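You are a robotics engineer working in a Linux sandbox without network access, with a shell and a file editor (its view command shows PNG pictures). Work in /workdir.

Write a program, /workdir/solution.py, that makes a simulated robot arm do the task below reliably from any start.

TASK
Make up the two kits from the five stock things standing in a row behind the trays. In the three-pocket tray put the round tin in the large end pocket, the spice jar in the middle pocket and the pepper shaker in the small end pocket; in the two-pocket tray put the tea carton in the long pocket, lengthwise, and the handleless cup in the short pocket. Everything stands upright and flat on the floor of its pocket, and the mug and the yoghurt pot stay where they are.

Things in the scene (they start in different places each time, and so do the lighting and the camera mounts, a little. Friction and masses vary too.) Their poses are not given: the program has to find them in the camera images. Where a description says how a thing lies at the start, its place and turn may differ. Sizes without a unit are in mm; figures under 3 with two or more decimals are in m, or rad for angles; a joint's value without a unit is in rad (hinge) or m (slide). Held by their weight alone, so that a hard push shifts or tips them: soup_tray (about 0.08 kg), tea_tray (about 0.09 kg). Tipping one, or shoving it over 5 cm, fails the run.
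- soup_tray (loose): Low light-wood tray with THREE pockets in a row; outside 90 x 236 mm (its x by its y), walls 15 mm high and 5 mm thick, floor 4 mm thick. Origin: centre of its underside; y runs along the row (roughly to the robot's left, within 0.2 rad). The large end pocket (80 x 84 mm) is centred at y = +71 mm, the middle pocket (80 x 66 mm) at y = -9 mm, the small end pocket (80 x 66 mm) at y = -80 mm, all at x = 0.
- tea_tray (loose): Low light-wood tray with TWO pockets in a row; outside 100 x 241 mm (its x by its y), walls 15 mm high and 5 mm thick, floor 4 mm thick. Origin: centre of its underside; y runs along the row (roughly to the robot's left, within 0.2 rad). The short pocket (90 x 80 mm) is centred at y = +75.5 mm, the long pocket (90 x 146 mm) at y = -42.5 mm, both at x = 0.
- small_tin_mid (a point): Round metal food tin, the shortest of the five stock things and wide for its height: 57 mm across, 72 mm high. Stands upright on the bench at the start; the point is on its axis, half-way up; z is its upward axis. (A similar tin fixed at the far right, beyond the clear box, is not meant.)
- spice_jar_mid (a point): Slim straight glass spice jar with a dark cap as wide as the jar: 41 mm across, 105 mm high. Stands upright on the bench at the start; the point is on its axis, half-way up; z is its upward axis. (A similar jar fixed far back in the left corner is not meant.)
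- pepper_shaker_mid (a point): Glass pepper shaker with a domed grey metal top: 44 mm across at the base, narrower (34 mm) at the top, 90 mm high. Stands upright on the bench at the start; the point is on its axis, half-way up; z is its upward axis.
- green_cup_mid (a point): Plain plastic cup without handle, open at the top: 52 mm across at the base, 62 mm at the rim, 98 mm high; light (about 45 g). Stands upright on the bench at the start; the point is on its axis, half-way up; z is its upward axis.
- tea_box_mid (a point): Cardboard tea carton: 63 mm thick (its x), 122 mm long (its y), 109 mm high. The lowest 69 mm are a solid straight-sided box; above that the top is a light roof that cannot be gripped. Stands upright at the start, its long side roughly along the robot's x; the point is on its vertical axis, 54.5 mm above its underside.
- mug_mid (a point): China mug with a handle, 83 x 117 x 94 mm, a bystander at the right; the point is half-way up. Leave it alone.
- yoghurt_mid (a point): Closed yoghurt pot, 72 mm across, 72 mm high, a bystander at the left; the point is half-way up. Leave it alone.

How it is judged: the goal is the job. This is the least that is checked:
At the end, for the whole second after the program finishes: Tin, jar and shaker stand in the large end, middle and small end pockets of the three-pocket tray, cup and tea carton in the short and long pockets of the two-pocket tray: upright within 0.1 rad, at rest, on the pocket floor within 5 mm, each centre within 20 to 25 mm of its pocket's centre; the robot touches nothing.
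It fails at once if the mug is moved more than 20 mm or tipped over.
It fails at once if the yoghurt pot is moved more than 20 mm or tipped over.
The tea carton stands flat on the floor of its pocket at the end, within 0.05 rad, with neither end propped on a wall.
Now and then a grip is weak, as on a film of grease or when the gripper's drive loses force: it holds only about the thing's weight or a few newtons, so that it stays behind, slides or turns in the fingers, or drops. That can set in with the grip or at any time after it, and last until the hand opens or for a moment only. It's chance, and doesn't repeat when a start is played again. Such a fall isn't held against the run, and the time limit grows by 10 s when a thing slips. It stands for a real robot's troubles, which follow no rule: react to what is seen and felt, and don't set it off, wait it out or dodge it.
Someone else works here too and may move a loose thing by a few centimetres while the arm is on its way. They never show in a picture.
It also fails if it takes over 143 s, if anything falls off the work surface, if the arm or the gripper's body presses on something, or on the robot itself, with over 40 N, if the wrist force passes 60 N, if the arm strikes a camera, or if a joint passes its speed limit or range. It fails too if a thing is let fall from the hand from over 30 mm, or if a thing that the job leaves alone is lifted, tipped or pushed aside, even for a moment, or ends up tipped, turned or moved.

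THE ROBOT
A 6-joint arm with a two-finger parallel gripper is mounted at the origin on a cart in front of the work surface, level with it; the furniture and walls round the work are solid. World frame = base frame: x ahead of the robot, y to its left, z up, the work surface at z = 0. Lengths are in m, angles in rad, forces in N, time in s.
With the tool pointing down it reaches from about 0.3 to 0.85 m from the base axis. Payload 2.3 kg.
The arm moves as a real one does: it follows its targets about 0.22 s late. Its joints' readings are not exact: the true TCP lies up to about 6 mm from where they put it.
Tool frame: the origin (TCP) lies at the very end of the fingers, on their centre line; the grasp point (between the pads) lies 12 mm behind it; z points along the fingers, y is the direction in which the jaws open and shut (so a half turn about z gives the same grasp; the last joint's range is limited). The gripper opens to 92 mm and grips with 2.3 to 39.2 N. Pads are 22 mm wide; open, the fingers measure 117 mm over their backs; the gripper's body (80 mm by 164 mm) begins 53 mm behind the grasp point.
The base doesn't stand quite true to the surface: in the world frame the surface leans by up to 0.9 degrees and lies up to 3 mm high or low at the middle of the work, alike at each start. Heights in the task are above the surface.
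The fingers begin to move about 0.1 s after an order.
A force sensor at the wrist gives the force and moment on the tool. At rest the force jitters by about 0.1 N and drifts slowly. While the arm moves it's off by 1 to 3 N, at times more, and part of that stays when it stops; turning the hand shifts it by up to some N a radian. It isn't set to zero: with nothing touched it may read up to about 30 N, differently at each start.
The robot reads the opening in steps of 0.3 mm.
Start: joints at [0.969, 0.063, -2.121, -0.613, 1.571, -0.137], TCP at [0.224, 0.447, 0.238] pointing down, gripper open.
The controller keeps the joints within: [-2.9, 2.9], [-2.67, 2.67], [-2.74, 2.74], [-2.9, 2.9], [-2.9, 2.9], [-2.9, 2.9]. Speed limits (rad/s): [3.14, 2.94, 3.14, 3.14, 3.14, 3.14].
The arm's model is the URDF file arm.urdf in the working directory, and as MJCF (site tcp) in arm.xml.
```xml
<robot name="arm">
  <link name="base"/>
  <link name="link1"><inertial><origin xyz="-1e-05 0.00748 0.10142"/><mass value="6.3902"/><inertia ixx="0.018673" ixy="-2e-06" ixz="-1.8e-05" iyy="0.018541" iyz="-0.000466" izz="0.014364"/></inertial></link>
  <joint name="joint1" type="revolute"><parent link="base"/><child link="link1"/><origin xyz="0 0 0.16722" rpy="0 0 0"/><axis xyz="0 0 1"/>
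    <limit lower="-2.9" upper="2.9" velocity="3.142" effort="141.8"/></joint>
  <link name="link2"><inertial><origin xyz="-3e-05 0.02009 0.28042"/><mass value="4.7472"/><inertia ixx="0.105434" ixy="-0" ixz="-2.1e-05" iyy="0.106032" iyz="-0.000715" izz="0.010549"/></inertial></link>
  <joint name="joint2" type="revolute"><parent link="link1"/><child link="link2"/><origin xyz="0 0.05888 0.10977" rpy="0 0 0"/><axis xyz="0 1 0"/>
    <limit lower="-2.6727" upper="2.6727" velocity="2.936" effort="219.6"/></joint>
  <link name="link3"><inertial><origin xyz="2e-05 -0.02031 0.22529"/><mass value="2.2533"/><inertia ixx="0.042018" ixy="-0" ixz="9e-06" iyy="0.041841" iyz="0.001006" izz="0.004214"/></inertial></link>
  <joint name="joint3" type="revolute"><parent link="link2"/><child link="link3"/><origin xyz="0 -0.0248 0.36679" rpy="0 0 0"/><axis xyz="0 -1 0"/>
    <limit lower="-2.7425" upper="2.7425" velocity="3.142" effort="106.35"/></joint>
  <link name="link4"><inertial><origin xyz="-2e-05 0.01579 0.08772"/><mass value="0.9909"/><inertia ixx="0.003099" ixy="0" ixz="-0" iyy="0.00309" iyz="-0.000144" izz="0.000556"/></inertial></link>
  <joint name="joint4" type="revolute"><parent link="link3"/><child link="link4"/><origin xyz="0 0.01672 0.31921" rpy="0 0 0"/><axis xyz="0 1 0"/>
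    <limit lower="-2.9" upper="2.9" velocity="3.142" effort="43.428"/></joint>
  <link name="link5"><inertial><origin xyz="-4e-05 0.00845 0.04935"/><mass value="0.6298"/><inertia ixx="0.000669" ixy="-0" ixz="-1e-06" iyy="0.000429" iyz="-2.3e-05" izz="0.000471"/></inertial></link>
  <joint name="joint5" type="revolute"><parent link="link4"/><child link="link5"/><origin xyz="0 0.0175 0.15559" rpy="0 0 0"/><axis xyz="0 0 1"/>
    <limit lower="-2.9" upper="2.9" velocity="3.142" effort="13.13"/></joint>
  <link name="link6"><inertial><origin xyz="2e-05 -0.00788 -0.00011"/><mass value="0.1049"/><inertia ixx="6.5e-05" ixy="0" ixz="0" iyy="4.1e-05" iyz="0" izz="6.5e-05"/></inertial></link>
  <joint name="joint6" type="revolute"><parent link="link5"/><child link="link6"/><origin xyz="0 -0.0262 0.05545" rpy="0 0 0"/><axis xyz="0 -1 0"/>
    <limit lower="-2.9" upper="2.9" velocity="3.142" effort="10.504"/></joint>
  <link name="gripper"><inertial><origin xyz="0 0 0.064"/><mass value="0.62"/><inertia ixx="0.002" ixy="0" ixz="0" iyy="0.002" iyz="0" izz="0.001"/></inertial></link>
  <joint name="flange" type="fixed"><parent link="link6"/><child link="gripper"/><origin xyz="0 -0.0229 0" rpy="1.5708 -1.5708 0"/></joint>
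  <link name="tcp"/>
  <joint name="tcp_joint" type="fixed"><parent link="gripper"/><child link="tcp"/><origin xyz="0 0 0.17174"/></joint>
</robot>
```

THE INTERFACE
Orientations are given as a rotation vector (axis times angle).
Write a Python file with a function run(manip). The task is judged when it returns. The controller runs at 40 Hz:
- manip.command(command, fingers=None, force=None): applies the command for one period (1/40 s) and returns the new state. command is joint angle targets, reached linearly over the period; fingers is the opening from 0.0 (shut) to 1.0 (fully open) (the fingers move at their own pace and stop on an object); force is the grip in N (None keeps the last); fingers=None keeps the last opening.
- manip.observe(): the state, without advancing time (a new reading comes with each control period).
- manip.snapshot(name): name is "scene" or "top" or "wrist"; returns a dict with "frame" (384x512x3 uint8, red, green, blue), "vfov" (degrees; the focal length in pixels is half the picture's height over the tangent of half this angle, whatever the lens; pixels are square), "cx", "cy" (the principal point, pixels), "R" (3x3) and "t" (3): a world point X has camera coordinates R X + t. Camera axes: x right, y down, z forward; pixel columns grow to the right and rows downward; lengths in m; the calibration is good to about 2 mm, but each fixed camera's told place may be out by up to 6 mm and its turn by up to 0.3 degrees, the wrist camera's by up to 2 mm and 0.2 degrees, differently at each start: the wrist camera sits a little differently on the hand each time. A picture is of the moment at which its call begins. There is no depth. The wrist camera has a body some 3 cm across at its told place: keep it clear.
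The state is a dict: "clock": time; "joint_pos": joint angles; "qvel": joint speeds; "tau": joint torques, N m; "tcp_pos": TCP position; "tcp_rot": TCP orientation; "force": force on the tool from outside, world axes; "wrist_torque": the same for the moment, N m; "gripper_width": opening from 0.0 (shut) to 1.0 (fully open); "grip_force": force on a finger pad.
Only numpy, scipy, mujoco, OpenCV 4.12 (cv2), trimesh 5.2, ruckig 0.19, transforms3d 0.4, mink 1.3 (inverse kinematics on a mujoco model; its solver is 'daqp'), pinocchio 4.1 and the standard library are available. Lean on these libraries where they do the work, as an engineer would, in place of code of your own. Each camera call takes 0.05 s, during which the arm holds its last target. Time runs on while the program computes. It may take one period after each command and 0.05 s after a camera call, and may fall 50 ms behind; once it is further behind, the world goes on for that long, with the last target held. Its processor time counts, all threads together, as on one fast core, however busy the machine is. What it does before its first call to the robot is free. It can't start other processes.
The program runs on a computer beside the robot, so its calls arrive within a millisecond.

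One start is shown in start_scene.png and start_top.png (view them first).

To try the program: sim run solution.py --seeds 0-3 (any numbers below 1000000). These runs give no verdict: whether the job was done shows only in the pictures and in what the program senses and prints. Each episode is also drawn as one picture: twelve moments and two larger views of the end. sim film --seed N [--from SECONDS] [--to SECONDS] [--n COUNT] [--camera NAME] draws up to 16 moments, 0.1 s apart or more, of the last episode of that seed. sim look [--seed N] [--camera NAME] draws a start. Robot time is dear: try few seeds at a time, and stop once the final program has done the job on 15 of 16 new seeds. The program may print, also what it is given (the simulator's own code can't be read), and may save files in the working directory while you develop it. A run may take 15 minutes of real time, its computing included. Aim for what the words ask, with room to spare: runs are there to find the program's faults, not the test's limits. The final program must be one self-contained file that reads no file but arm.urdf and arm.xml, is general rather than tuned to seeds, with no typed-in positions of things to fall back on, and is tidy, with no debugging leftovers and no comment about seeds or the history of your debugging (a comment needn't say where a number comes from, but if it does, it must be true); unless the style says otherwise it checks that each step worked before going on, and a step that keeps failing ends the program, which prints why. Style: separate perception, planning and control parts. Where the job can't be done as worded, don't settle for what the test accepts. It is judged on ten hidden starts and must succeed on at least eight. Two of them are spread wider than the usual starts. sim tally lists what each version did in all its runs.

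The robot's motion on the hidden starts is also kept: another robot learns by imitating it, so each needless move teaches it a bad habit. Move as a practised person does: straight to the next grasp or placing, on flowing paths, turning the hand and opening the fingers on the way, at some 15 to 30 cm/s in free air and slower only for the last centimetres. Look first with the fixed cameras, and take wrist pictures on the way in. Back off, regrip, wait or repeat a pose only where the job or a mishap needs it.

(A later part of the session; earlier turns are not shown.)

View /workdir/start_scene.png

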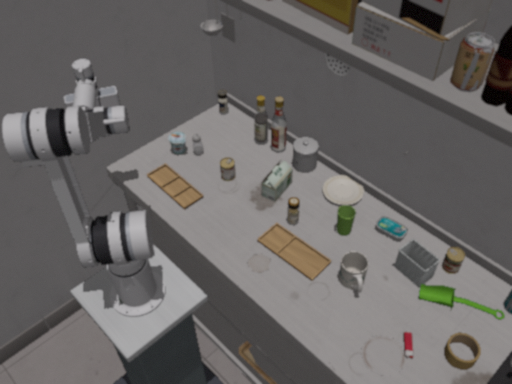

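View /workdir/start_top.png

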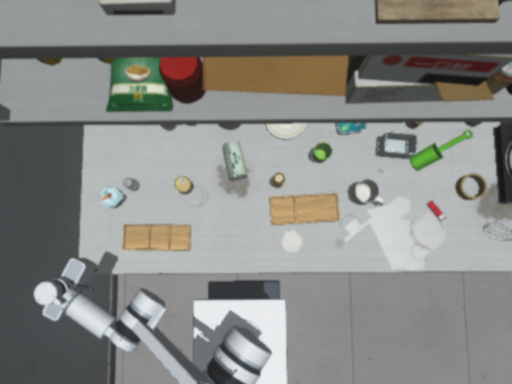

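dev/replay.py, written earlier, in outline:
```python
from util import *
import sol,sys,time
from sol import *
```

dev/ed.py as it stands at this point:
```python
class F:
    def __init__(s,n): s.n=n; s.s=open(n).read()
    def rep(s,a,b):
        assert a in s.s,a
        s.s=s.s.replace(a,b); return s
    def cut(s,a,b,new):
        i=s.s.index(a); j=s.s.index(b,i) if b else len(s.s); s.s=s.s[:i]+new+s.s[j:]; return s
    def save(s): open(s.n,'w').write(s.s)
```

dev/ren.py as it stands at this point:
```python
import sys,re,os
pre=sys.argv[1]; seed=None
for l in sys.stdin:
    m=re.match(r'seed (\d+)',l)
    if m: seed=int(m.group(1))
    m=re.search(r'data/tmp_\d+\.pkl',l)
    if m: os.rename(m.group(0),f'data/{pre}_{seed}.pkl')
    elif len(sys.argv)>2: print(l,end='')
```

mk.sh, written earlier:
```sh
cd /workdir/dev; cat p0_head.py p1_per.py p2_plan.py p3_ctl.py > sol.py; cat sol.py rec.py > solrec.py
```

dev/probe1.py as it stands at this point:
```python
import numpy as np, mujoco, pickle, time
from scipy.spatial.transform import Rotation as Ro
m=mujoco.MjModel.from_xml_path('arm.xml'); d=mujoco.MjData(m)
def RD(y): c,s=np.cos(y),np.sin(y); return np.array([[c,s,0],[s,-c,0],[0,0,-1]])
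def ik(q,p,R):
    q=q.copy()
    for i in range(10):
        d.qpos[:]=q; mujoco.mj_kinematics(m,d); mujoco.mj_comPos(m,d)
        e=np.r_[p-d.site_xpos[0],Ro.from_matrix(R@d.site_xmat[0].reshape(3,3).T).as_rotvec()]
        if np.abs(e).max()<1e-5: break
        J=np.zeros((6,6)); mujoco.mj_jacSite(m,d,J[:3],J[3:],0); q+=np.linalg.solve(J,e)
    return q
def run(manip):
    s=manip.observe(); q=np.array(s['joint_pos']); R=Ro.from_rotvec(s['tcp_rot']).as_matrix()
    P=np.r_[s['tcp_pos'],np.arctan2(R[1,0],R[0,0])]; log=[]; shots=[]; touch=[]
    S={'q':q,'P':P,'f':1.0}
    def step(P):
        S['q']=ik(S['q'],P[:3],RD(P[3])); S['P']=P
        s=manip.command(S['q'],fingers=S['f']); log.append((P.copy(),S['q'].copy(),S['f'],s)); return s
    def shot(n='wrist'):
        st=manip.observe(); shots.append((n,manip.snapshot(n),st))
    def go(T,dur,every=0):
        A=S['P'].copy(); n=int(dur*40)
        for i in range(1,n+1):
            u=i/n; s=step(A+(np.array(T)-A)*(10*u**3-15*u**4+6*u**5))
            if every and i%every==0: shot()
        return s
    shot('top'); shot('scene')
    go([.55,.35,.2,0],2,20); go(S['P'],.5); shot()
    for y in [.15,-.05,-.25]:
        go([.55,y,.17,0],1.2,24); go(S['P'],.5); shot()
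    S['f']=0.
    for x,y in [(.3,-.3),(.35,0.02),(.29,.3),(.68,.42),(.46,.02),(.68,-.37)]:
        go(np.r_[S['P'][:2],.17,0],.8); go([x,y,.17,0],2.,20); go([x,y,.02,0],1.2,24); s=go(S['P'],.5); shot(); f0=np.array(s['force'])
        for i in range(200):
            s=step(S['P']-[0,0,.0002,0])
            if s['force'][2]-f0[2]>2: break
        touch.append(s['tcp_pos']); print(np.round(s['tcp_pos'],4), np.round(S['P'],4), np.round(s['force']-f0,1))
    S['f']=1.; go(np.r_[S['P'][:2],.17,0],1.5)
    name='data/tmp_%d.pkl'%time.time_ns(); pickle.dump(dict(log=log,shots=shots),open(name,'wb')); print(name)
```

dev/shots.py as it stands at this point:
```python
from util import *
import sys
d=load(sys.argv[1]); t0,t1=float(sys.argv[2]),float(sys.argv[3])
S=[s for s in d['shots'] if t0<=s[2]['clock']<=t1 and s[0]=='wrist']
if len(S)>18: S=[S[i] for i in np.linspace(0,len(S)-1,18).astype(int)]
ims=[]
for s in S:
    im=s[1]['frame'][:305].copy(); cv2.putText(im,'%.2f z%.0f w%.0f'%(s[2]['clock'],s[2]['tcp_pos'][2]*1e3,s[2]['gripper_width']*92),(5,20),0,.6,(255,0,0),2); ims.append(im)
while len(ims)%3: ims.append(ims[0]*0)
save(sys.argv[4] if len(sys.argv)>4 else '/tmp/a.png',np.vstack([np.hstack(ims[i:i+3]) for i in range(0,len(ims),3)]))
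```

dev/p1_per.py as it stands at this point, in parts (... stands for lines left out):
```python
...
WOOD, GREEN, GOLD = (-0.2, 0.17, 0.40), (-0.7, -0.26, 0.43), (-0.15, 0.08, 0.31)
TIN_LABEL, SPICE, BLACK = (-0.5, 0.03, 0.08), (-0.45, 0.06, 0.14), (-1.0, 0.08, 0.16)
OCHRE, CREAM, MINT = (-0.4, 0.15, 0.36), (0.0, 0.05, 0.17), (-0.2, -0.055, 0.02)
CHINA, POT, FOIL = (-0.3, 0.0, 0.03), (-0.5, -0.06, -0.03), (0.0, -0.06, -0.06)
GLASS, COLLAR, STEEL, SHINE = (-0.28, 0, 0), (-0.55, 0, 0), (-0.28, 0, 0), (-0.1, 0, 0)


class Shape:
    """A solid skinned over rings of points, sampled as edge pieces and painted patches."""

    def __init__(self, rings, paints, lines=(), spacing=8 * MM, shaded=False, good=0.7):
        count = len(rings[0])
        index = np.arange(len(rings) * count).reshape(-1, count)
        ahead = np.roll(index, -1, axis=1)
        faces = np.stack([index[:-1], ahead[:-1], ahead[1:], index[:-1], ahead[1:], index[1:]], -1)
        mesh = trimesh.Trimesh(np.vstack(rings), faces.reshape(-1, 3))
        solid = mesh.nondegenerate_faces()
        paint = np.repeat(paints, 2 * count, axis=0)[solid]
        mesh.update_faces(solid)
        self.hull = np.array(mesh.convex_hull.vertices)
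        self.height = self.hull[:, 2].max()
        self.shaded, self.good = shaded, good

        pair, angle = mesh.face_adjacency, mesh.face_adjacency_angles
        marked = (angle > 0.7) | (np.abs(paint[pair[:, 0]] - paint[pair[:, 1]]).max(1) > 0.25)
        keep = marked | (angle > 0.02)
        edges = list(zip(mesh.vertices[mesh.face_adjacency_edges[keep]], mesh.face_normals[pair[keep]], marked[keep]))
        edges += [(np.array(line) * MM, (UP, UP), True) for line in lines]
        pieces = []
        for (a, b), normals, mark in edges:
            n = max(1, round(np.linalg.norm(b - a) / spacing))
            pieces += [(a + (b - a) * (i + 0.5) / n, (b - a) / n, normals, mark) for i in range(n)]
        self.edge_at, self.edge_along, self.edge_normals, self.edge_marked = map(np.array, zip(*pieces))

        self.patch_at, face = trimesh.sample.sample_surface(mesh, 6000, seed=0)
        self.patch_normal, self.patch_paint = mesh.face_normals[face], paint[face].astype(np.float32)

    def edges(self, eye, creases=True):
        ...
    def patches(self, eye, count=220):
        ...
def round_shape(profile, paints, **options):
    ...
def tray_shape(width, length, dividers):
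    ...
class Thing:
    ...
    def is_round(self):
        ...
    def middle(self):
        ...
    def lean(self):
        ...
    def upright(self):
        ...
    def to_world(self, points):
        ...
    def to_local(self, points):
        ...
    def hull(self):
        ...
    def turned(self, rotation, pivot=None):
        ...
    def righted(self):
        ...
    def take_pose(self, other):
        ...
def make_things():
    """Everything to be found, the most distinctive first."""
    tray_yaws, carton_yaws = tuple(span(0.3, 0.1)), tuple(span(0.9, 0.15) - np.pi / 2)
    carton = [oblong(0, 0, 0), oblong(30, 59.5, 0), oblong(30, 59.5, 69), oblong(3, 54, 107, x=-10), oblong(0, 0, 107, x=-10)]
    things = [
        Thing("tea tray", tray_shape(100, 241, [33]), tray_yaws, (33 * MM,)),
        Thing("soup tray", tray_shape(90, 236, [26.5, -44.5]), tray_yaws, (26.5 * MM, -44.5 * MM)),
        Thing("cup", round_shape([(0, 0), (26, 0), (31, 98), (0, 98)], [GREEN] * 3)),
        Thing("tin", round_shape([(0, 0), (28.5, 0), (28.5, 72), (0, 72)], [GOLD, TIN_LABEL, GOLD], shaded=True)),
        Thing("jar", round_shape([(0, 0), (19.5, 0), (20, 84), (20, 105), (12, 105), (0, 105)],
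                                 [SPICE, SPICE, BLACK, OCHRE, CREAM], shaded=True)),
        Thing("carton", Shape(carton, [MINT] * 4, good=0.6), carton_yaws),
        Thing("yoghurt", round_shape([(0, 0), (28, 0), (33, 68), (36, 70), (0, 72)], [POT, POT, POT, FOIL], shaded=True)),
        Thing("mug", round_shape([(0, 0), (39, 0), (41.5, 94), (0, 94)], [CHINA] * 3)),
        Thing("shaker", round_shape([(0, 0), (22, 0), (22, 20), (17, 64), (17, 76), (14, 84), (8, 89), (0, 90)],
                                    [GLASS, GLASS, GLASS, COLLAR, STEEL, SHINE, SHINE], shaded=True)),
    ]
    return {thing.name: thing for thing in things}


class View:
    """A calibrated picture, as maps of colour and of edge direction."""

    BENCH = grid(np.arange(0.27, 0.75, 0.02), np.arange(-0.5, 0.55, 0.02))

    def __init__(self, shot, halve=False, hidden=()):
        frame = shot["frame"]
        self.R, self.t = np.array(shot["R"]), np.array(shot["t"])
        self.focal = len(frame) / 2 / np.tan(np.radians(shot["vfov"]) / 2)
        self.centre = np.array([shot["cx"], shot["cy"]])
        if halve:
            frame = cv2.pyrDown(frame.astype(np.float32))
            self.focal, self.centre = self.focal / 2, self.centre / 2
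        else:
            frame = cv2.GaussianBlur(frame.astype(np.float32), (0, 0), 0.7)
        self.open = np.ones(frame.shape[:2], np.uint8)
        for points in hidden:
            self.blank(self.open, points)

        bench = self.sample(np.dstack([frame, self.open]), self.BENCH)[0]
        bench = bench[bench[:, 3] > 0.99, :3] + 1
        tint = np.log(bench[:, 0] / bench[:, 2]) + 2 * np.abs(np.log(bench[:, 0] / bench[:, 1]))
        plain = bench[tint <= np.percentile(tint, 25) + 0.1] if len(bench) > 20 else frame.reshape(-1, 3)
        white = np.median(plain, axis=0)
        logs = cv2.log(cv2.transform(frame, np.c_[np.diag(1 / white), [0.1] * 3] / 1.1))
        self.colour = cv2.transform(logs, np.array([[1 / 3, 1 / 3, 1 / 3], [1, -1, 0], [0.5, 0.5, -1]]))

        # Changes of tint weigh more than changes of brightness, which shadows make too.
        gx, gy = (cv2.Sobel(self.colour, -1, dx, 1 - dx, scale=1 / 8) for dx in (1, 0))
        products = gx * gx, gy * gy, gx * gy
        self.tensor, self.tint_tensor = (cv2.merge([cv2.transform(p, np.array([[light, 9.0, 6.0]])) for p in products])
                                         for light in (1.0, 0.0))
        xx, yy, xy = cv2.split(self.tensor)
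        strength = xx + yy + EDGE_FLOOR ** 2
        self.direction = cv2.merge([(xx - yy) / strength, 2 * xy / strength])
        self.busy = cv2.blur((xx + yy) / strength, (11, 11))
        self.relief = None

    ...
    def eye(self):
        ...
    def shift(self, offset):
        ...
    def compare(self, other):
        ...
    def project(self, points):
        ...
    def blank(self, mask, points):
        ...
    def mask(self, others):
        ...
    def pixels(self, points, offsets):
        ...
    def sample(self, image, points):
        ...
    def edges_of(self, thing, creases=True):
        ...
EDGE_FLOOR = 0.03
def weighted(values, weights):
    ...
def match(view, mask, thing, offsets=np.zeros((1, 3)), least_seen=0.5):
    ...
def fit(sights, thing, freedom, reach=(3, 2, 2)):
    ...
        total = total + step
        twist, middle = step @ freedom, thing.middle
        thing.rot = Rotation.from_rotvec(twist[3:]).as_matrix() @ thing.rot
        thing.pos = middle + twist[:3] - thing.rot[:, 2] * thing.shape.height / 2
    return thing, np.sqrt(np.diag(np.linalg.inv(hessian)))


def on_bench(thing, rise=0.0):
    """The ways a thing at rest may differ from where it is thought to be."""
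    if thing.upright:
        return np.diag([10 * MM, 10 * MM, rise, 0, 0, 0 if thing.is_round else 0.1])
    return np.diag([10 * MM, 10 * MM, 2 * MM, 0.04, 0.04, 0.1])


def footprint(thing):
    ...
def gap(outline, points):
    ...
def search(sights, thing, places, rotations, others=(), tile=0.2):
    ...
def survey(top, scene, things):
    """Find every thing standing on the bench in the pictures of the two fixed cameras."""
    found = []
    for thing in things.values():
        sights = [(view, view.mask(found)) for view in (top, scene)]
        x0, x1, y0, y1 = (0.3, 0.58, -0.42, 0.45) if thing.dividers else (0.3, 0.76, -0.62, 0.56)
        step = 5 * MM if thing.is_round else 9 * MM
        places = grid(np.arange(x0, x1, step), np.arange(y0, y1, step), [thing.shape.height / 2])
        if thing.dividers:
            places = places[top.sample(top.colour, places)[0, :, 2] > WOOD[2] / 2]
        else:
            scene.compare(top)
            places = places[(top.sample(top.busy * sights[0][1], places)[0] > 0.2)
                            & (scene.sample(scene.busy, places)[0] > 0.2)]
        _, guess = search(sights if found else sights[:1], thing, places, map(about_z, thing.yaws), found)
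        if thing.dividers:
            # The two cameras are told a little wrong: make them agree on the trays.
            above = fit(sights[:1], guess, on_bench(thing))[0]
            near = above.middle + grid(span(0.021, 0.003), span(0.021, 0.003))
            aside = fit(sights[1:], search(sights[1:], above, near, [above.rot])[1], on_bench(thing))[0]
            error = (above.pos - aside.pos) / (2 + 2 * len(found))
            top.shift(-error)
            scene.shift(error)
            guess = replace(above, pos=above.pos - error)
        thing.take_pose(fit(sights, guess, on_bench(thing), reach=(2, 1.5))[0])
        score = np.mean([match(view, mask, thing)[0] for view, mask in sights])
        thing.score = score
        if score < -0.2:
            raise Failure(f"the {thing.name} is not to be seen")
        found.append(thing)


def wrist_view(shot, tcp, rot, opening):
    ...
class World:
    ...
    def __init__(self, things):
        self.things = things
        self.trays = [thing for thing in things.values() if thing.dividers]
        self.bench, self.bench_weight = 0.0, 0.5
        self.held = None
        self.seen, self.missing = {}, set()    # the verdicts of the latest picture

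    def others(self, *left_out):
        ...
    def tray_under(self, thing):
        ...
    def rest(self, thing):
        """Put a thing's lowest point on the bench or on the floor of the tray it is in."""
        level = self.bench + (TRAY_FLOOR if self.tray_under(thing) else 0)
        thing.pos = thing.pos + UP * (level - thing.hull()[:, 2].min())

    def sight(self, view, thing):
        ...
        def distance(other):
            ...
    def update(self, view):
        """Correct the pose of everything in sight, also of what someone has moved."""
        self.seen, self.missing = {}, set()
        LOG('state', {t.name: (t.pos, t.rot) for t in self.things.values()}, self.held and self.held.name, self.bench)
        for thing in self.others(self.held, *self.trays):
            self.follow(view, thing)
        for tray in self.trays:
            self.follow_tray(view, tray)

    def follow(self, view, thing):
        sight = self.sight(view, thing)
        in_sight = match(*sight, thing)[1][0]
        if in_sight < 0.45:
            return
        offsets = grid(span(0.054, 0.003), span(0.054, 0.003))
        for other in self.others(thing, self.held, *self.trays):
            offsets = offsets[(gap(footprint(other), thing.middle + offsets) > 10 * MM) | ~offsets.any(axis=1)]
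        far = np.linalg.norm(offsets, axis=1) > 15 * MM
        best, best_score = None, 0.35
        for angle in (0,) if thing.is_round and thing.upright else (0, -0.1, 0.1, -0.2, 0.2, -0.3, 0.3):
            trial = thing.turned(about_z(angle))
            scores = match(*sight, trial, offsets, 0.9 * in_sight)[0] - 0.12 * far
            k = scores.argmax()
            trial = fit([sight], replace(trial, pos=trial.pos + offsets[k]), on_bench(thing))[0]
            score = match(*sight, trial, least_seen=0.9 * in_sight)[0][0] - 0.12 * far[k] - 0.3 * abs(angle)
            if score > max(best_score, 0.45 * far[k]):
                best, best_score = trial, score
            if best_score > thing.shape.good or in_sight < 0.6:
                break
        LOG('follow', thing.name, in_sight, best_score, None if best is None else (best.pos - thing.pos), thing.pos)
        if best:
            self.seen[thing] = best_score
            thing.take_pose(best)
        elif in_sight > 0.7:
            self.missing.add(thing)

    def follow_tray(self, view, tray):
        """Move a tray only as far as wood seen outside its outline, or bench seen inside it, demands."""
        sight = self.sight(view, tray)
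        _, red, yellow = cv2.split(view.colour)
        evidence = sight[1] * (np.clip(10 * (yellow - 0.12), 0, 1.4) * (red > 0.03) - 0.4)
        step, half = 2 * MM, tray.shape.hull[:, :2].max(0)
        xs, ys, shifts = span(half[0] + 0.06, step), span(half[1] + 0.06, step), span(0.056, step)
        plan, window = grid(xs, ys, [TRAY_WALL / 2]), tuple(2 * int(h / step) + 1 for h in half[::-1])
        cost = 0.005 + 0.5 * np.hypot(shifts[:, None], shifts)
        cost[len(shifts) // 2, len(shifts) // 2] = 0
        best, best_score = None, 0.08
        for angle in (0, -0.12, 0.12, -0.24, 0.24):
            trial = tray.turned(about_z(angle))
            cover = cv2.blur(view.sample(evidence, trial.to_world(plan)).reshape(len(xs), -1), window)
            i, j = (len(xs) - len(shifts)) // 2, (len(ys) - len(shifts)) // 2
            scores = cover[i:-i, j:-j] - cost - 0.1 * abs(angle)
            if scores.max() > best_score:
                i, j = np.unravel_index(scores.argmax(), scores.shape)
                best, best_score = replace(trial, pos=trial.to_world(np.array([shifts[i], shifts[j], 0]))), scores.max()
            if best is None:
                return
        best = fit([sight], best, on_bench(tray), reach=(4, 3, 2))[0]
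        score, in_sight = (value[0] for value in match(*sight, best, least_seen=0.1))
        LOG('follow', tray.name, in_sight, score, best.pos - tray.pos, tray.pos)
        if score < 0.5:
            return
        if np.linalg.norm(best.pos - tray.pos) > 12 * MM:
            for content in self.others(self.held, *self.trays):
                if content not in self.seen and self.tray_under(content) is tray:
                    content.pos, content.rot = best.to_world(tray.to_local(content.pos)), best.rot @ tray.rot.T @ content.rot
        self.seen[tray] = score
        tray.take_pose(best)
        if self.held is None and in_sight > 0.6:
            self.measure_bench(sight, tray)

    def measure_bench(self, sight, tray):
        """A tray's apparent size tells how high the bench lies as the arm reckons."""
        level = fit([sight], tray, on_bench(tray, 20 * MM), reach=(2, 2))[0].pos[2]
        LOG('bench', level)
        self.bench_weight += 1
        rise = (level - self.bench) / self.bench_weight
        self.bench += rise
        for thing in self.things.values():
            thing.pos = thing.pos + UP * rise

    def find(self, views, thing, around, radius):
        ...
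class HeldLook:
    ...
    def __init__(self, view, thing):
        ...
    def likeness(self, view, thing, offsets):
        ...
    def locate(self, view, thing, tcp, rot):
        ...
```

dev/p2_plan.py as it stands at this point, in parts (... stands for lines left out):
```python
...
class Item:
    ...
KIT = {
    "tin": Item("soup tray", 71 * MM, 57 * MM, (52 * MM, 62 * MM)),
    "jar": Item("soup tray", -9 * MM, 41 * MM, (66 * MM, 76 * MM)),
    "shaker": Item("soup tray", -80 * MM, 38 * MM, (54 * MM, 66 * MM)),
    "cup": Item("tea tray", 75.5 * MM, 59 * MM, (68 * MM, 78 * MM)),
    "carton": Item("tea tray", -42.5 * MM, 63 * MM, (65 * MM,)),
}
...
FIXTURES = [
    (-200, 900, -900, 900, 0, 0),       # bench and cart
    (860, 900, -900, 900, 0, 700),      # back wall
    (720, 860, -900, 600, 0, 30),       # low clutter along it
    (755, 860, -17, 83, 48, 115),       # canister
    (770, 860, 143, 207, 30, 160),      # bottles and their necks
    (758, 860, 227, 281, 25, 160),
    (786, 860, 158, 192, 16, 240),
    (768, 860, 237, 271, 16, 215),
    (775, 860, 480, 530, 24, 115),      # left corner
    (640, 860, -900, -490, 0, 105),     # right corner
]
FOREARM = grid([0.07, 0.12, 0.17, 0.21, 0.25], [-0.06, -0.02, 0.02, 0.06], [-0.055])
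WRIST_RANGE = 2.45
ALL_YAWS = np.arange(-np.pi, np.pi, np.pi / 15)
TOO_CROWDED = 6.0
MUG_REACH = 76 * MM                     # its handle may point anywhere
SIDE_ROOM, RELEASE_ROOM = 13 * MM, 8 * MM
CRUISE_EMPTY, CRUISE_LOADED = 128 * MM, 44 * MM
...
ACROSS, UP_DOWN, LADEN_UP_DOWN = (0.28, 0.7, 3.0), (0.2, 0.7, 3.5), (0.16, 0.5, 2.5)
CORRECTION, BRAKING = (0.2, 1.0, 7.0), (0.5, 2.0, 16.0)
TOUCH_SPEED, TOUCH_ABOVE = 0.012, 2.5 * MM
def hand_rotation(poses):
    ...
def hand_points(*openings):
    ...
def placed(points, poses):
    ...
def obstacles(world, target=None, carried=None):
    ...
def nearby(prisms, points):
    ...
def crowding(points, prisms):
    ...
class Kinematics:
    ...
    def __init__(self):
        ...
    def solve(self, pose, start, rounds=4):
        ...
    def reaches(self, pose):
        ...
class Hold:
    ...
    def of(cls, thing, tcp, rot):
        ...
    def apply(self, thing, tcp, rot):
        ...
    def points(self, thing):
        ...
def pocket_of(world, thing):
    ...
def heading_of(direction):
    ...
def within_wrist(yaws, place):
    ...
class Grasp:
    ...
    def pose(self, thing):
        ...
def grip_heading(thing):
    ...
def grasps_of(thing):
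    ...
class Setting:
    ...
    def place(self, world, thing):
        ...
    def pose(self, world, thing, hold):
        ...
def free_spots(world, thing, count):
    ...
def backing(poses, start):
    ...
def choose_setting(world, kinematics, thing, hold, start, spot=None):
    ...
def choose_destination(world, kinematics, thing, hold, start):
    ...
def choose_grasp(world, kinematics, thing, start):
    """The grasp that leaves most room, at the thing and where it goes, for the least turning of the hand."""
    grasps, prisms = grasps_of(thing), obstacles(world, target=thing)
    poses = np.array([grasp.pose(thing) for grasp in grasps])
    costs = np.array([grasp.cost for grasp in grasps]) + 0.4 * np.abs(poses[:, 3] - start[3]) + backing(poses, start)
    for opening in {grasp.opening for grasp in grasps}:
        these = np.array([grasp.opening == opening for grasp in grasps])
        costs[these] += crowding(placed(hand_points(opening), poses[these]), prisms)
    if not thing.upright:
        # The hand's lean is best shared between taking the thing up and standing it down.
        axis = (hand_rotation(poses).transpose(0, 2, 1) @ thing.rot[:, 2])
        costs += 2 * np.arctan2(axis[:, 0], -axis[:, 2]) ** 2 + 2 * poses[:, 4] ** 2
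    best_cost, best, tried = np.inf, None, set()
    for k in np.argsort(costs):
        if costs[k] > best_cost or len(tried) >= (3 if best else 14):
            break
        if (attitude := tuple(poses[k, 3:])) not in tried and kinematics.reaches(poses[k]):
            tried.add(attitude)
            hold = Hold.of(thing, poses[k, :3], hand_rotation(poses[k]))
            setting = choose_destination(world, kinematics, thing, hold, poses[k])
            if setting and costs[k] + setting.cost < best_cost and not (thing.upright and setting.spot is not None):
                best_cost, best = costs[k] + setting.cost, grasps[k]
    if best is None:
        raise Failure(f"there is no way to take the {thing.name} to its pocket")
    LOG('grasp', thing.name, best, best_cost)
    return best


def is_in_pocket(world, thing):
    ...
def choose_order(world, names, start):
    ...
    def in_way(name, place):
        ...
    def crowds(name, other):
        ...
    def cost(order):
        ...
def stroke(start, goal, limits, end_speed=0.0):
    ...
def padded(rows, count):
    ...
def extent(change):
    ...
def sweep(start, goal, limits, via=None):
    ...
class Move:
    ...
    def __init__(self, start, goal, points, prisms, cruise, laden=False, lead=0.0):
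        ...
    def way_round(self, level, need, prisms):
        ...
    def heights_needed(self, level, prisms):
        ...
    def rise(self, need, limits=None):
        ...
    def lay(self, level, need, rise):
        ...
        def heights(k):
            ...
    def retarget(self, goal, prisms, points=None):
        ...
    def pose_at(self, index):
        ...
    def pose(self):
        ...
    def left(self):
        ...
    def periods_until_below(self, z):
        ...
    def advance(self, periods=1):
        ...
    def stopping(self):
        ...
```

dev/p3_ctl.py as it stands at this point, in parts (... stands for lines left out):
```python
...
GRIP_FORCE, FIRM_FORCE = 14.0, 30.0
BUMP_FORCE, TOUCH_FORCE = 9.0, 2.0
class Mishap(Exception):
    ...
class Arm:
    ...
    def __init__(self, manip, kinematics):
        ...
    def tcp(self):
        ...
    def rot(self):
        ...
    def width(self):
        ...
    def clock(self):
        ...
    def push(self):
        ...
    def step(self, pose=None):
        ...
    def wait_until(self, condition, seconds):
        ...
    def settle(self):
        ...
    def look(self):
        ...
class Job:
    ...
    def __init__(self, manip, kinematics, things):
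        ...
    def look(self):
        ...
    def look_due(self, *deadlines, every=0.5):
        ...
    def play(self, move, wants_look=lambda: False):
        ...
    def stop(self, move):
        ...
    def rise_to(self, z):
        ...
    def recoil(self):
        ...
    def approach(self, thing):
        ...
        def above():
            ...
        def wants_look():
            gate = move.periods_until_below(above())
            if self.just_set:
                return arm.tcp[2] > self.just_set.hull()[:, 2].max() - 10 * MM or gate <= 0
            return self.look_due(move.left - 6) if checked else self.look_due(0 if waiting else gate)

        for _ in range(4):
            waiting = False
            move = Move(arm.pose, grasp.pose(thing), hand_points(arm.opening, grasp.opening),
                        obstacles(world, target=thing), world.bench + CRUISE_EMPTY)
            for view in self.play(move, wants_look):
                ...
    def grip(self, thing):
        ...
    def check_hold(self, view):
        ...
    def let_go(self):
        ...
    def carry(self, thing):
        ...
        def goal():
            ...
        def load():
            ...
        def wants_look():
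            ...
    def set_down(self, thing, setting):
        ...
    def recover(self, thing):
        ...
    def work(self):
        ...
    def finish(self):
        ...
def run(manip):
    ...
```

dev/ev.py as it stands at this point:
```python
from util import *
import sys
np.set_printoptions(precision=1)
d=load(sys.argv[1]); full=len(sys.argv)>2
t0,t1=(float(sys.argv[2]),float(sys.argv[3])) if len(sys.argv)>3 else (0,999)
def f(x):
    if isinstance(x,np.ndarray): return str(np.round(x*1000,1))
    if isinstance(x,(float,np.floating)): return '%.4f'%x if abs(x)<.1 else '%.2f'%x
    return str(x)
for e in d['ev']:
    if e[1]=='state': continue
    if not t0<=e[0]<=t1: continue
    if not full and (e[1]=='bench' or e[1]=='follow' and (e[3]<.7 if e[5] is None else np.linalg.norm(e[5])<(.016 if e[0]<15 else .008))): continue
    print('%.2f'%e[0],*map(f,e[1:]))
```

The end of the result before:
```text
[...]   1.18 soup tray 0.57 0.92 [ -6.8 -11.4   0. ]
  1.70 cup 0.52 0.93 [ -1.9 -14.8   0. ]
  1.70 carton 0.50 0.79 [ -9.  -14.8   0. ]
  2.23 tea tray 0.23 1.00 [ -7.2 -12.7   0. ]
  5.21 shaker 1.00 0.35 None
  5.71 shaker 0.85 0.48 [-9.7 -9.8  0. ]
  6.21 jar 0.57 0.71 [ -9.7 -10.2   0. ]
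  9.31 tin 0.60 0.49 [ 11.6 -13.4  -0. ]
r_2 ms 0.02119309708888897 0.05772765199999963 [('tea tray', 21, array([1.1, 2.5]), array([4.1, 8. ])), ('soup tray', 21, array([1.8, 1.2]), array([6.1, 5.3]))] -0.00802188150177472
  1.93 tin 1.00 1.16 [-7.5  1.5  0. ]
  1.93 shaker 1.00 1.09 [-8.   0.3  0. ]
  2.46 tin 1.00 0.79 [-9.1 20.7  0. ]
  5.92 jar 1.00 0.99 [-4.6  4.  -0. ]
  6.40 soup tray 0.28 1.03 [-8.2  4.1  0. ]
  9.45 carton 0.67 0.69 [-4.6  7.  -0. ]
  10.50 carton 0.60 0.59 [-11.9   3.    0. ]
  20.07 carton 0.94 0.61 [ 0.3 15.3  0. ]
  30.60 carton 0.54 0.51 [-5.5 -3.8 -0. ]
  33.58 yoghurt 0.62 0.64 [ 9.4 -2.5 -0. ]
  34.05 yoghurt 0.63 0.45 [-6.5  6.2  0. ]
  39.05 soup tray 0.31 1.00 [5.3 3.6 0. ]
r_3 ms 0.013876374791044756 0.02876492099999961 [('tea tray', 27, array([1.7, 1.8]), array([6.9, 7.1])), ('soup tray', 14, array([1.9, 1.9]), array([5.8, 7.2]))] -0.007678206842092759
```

```bash
cd /workdir/dev; python - <<'E'
s=open('probe1.py').read()
s=s[:s.index("    shot('top')")]+'''    S['f']=0.
    for x,y in [(.275,.43),(.28,-.33)]:
        if y<0: go([.29,.43,.16,0],.8); go([.42,0,.16,0],1.5); go([x,y,.16,0],1.5)
        go([x,y,.008,0],1.6); s=go(S['P'],.4); f0=np.array(s['force'])
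        for i in range(200):
            s=step(S['P']-[0,0,.00015,0])
            if s['force'][2]-f0[2]>2: break
        print(np.round(s['tcp_pos'],4))
'''
open('probe2.py','w').write(s)
E
cd ..; sim run dev/probe2.py --seeds 2-5 | grep -v drawn
```

```bash
cd /workdir/dev; export OPENBLAS_NUM_THREADS=1; cat > t7.py <<'E'
from replay import *
ims=[]
for name in ['r_0','r_1','r_2','r_3']:
    d=load(name); th=make_things(); survey(View(d['shots'][0][1]),View(d['shots'][1][1]),th); w=World(th); t=th['carton']
    T=[e[0] for e in d['ev'] if e[1]=='grip' and e[2]=='carton'][0]
    S=[s for s in d['shots'][2:] if s[2]['clock']<=T+.01][-4:]
    for x in th.values(): x.pos=x.pos+[-.007,-.007,-.005]
    for s in S:
        v=wv(s); w.follow(v,t); print(name,t.pos*1e3,heading_of(t.rot[:,0]),w.seen.get(t))
        im=cv2.resize(s[1]['frame'],None,fx=2,fy=2,interpolation=cv2.INTER_CUBIC); im=np.clip(im*1.3,0,255).astype(np.uint8)
        U=v.project(v.edges_of(t)[0])*4+.5
        for u in U: cv2.circle(im,tuple(u.round().astype(int)),2,(255,0,0),-1)
        c=np.clip((U.min(0)+U.max(0))/2,200,[820,420]); ims.append(cv2.getRectSubPix(im,(400,400),tuple(c)))
save('/tmp/a.png',np.vstack([np.hstack(ims[i:i+4]) for i in range(0,16,4)]))
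E
python t7.py
```

View /tmp/a.png

```text
seed 2: ran (13.97 s)
  peaks (forces smoothed over 0.04 s; joint_speed as a share of its limit): {'wrist_N': 38.83, 'joint_speed': 0.41}
  printed:
    [ 0.275   0.43   -0.0059]
    [ 0.28   -0.33   -0.0046]
seed 3: ran (13.97 s)
  peaks (forces smoothed over 0.04 s; joint_speed as a share of its limit): {'wrist_N': 38.81, 'joint_speed': 0.41}
  printed:
    [ 0.275   0.43   -0.0059]
    [ 0.28   -0.33   -0.0046]
seed 4: ran (13.97 s)
  peaks (forces smoothed over 0.04 s; joint_speed as a share of its limit): {'wrist_N': 38.81, 'joint_speed': 0.41}
  printed:
    [ 0.275   0.43   -0.0059]
    [ 0.28   -0.33   -0.0046]
seed 5: ran (13.97 s)
  peaks (forces smoothed over 0.04 s; joint_speed as a share of its limit): {'wrist_N': 38.82, 'joint_speed': 0.41}
  printed:
    [ 0.275   0.43   -0.0059]
    [ 0.28   -0.33   -0.0046]
4 run
```

```text
r_0 [510.3443 -77.413   -5.    ] -1.897960528775731 None
r_0 [511.998  -69.5226  -5.    ] -1.8834232472705588 0.6335954070091248
r_0 [512.9494 -70.068   -5.    ] -1.8800257668557614 0.6249991655349731
r_0 [512.9338 -71.3597  -5.    ] -1.8591465046932483 0.6079346537590027
r_1 [540.1953 159.5261  -5.    ] -1.230866718532026 0.6618764400482178
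r_1 [542.8962 159.4295  -5.    ] -1.2060291501642224 0.7444322109222412
r_1 [541.4623 159.4977  -5.    ] -1.1905889196837982 0.6031017303466797
r_1 [541.136  160.2869  -5.    ] -1.1928032463138991 0.589676022529602
r_2 [642.6185 293.7269  -5.    ] -1.6447725776353455 0.842830240726471
r_2 [643.2025 295.7019  -5.    ] -1.6548332606248644 0.826251745223999
r_2 [645.3463 296.4482  -5.    ] -1.6545393055861342 0.6358580589294434
r_2 [644.2072 293.8452  -5.    ] -1.6349039156078171 0.6473739743232727
r_3 [ 580.8541 -344.9914   -5.    ] -1.7198203909315117 0.6734175682067871
r_3 [ 581.0023 -345.1619   -5.    ] -1.7179839798854761 0.6533863544464111
r_3 [ 577.3644 -344.205    -5.    ] -1.7367930892834993 0.5656816363334656
r_3 [ 577.3644 -344.205    -5.    ] -1.7367930892834993 0.5656816363334656
```

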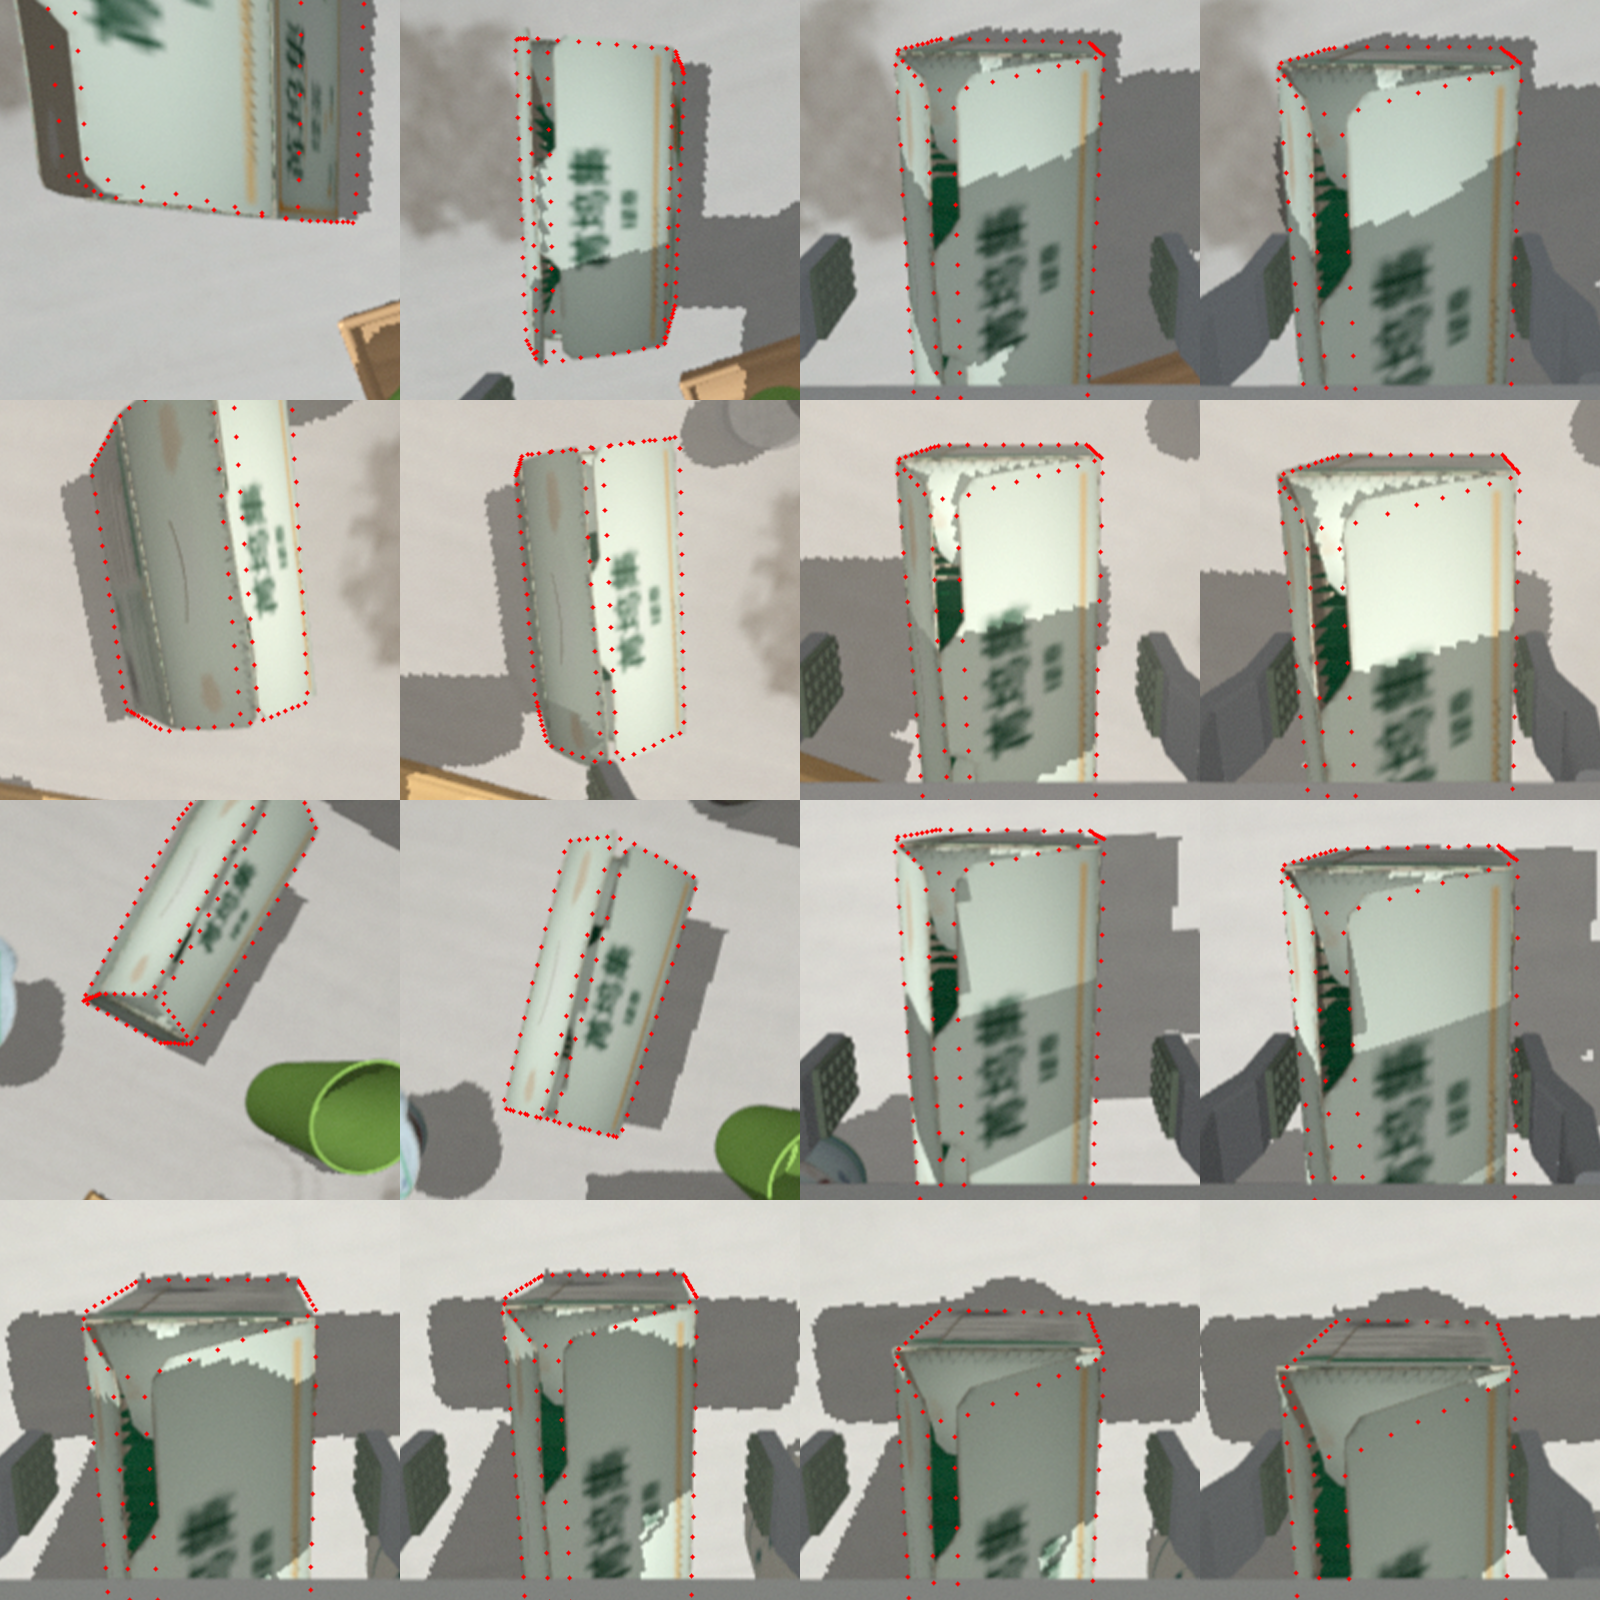

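```bash
cd /workdir/dev; python - <<'E'
from ed import F
f=F('p0_head.py'); f.rep("PAD = 12","BENCH = -4.5 * MM             # the work surface as the arm's joints read it, measured by touch\nPAD = 12").save()
f=F('p1_per.py')
f.rep("shaded=False, good=0.7)","crease=0.7, shaded=False, good=0.7)").rep("(angle > 0.7)","(angle > crease)").rep("[MINT] * 4, good=0.6)","[MINT] * 4, crease=0.1, good=0.6)")
f.rep("    BENCH = grid(np","    BACKDROP = grid(np").rep("self.BENCH","self.BACKDROP")
f.cut("    def measure_bench","    def find(","")
f.rep("        self.bench, self.bench_weight = 0.0, 0.5\n","        self.unchecked = set(things.values())     # seen only by the fixed cameras so far\n")
f.rep(", self.held and self.held.name, self.bench)",", self.held and self.held.name)")
f.rep("self.bench","BENCH")
f.rep("def on_bench(thing, rise=0.0):","def on_bench(thing):").rep("10 * MM, rise, 0, 0,","10 * MM, 0, 0, 0,")
f.rep("np.arange(y0, y1, step), [thing.shape.height / 2])","np.arange(y0, y1, step), [BENCH + thing.shape.height / 2])")
f.rep("""            self.seen[thing] = best_score
            thing.take_pose(best)
""","""            self.accept(thing, best, best_score)
""")
f.cut("""        self.seen[tray] = score
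""","    def find(",'''        elif tray not in self.unchecked:
            best.pos = tray.pos + (best.pos - tray.pos) * min(in_sight / 0.5, 1)
        self.accept(tray, best, score)

    def accept(self, thing, found, score):
        if thing in self.unchecked:
            # What the fixed cameras got wrong here, they got wrong for the rest as well.
            self.unchecked.remove(thing)
            error = (found.pos - thing.pos) * [1, 1, 0]
            for other in self.unchecked if np.linalg.norm(error) < 20 * MM else ():
                other.pos = other.pos + error / (len(self.things) - len(self.unchecked))
        self.seen[thing] = score
        thing.take_pose(found)

''')
f.rep("""            if best is None:
                return
""","""            if best is None:
                return
            if angle == 0 and match(*sight, best, least_seen=0.1)[0][0] > 0.75:
                break
""")
f.rep("""        thing.score = score
        if score < -0.2:""","""        LOG('survey', thing.name, score, thing.pos)
        if score < 0.2:""")
f.save()
for n in ('p2_plan.py','p3_ctl.py'): F(n).rep("world.bench","BENCH").save()
F('ev.py').rep("if e[1]=='state': continue","if e[1]=='state' or e[1]=='survey' and not full: continue").rep("(.016 if e[0]<15 else .008)","(.016 if e[0]<2 else .009)").save()
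F('replay.py').rep(",w.bench)",")").save()
E
cat > go.sh <<'E'
cd /workdir; sh dev/mk.sh; sim run dev/solrec.py --seeds $1-$2 | python dev/ren.py r v | grep -v drawn | sed 's/peaks (forces.*limit)://; /printed:/d'; cd dev; for i in $(seq $1 $2); do echo == $i; python ev.py r_$i | grep -v "grasp\|approach\| grip " | awk '!($2=="hold" && $4>0.6 && $0 ~ /\[0\. 0\. 0\.\]/)' | awk '{ if ($2=="touch") t=t" "$3":"$4; else if ($2=="final") {$1="";$2="";f=f $0} else print} END {print t; print f}'; done
E
sh mk.sh; export OPENBLAS_NUM_THREADS=1; python replay.py; time sh go.sh 4 9
```

```text
  1.27 yoghurt 0.63 0.58 [ -7.3 -10.7   0. ]
  2.32 carton 0.69 0.67 [3.5 5.9 0. ]
r_0 ms 0.01460091633333333 0.03732174399999999 [('tea tray', 19, array([1. , 1.5]), array([3.6, 5.8])), ('soup tray', 25, array([0.8, 1.8]), array([2.6, 9.2]))]
  0.67 jar 0.59 0.85 [ -4.5 -12.2   0. ]
  5.59 tin 1.00 1.17 [-4.8  8.1  0. ]
r_1 ms 0.017479840396825406 0.0317395420000004 [('tea tray', 34, array([0.7, 2.1]), array([2.4, 7.7])), ('soup tray', 18, array([0.7, 0.4]), array([2.9, 1.4]))]
  1.18 yoghurt 0.80 0.66 [ -7.3 -17.    0. ]
  1.70 cup 0.54 0.91 [ 6.  -1.2  0. ]
  1.70 carton 0.58 0.81 [-4.3 -6.1  0. ]
  2.23 cup 1.00 1.06 [-3.6  6.8  0. ]
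  5.21 shaker 1.00 0.42 [-8.5  3.2  0. ]
  6.73 jar 0.80 0.94 [-2.1 10.4  0. ]
  9.31 tin 0.52 0.61 [16.2  2.7  0. ]
  24.67 carton 0.88 0.56 [-6.   0.7  0. ]
r_2 ms 0.02048311744444447 0.07001632700000027 [('tea tray', 23, array([1. , 2.4]), array([4.6, 9.1])), ('soup tray', 21, array([1.5, 1.9]), array([4.9, 8. ]))]
  2.46 tin 1.00 0.79 [-12.1  22.1   0. ]
  9.45 carton 0.71 0.68 [0.4 7.  0. ]
  33.58 yoghurt 0.61 0.68 [ 9.1 -3.3  0. ]
  34.05 yoghurt 0.59 0.49 [-10.8   4.2   0. ]
r_3 ms 0.015017774194029828 0.04833800900000007 [('tea tray', 27, array([0.7, 1.9]), array([2.9, 7.9])), ('soup tray', 14, array([1. , 1.3]), array([4. , 5.4]))]
seed 4: ran (36.54 s, 0.69 s of it while the program computed)
   {'wrist_N': 16.81, 'joint_speed': 0.39}
    Both kits are made up.
seed 5: ran (34.62 s, 0.64 s of it while the program computed)
   {'wrist_N': 14.96, 'joint_speed': 0.52}
    Both kits are made up.
seed 6: ran (36.3 s, 0.5 s of it while the program computed)
   {'wrist_N': 16.59, 'joint_speed': 0.37}
    11.0 s: the tin stayed behind.
    Both kits are made up.
seed 7: ran (34.73 s, 0.57 s of it while the program computed)
   {'wrist_N': 16.83, 'joint_speed': 0.47}
    Both kits are made up.
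seed 8: ran (36.18 s, 0.57 s of it while the program computed)
   {'wrist_N': 17.26, 'joint_speed': 0.35}; upsets: ['small_tin was moved 16 mm at 3.2 s']
    29.2 s: the jar stayed behind.
    Both kits are made up.
seed 9: ran (33.45 s, 0.55 s of it while the program computed)
   {'wrist_N': 15.37, 'joint_speed': 0.49}; upsets: ['small_tin was moved 22 mm at 2.4 s']
    Both kits are made up.
6 run
== 4
2.10 follow yoghurt 1.00 0.35 None [535.9 403.8  -4.5]
2.42 follow yoghurt 1.00 0.35 None [535.9 403.8  -4.5]
3.88 follow yoghurt 0.84 0.35 None [539.2 396.8  -4.5]
4.35 follow yoghurt 1.00 0.35 None [539.2 396.8  -4.5]
4.83 follow yoghurt 1.00 0.35 None [539.2 396.8  -4.5]
12.25 hold jar 0.95 [-0.  0.  4.] 0.0003 0.0405 14.00 [661.7 -49.9 114. ]
 tin:-0.0000 jar:-0.0007 carton:0.0004 cup:-0.0001 shaker:-0.0001
  tin [ 4.1 -0. -0. ]  jar [ 0.8 -4.8 -0. ]  shaker [ 1.7 0.1 -0. ]  cup [ 3.1 -3.1 -0. ]  carton [1.3 4.9 0. ]
== 5
1.94 follow yoghurt 1.00 0.35 None [515.  446.9  -4.5]
29.73 hold carton 0.82 [-0. -0.  4.] 0.0019 0.0631 14.00 [569.   36.9 116.2]
 cup:-0.0010 shaker:-0.0000 tin:0.0001 jar:0.0002 carton:-0.0008
  tin [ 1.7 -1.9 -0. ]  jar [ 2.7 -2.1 -0. ]  shaker [-0.4 -2.6 -0. ]  cup [ 2.2 -1.3 -0. ]  carton [2.8 0.6 0. ]
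== 6
10.75 hold tin 0.91 [ 0. -0.  8.] 0.0022 0.0574 7.10 [552.4 -86.   44. ]
11.00 MISHAP the tin stayed behind
23.45 follow carton 0.87 0.78 [-2.6  9.3  0. ] [ 637.1 -312.2   -4.5]
 cup:0.0004 tin:-0.0004 jar:0.0004 carton:-0.0000 shaker:-0.0003
  tin [ 0.6 -0.7 -0. ]  jar [ 1.3 -0.5 -0. ]  shaker [ 0.8 0.9 -0. ]  cup [-1.2 0.8 -0. ]  carton [ 2.1 3. -0. ]
== 7
1.98 follow yoghurt 1.00 0.35 None [476.8 472.2  -4.5]
6.42 hold cup 0.82 [ 0.  0. -6.] 0.0025 0.0571 13.96 [428.3 204.6  52.6]
23.10 follow soup tray 0.19 0.12 [ 9.8 -1.1  0. ] [ 352.4 -220.    -4.5]
 cup:-0.0046 shaker:-0.0002 tin:0.0001 jar:-0.0003 carton:-0.0001
  tin [ 5.1 -0.8 -0. ]  jar [ 4.9 -0.3 -0. ]  shaker [ 2. 0.7 -0. ]  cup [ 1.2 1.8 -0. ]  carton [ 1.8 0.1 -0. ]
== 8
3.35 follow tin 0.82 0.96 [ 8.8 13.1  0. ] [627.9 -14.   -4.5]
6.40 follow cup 0.48 0.88 [8.9 3.6 0. ] [ 648.7 -104.6   -4.5]
28.98 hold jar 0.95 [0. 0. 8.] 0.0020 0.0407 3.13 [599.1 244.1  57.7]
29.23 MISHAP the jar stayed behind
 carton:0.0001 cup:-0.0001 shaker:-0.0004 tin:-0.0009 jar:0.0000
  tin [-1. 2.8 -0. ]  jar [-0.5 0.8 -0. ]  shaker [-2. 1.9 -0. ]  cup [ 2.3 -1.6 -0. ]  carton [3.1 4.9 0. ]
== 9
2.69 follow tin 0.86 1.04 [-19.2  -9.2   0. ] [620.9 257.9  -4.5]
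10.82 follow cup 0.49 1.04 [-1.1 11.7  0. ] [ 581.9 -271.1   -4.5]
13.69 follow mug 0.63 0.90 [4.1 8.2 0. ] [ 516.  -447.7   -4.5]
 carton:0.0008 shaker:0.0000 cup:-0.0005 tin:0.0007 jar:-0.0002
  tin [-1.9 -0.9 -0. ]  jar [-0.3 -0.6 -0. ]  shaker [ 2.3 -0.9 -0. ]  cup [-2.3 -3.9 -0. ]  carton [ 1.7 -4.1 0. ]

real	2m20.872s
user	0m0.781s
sys	0m0.229s
```

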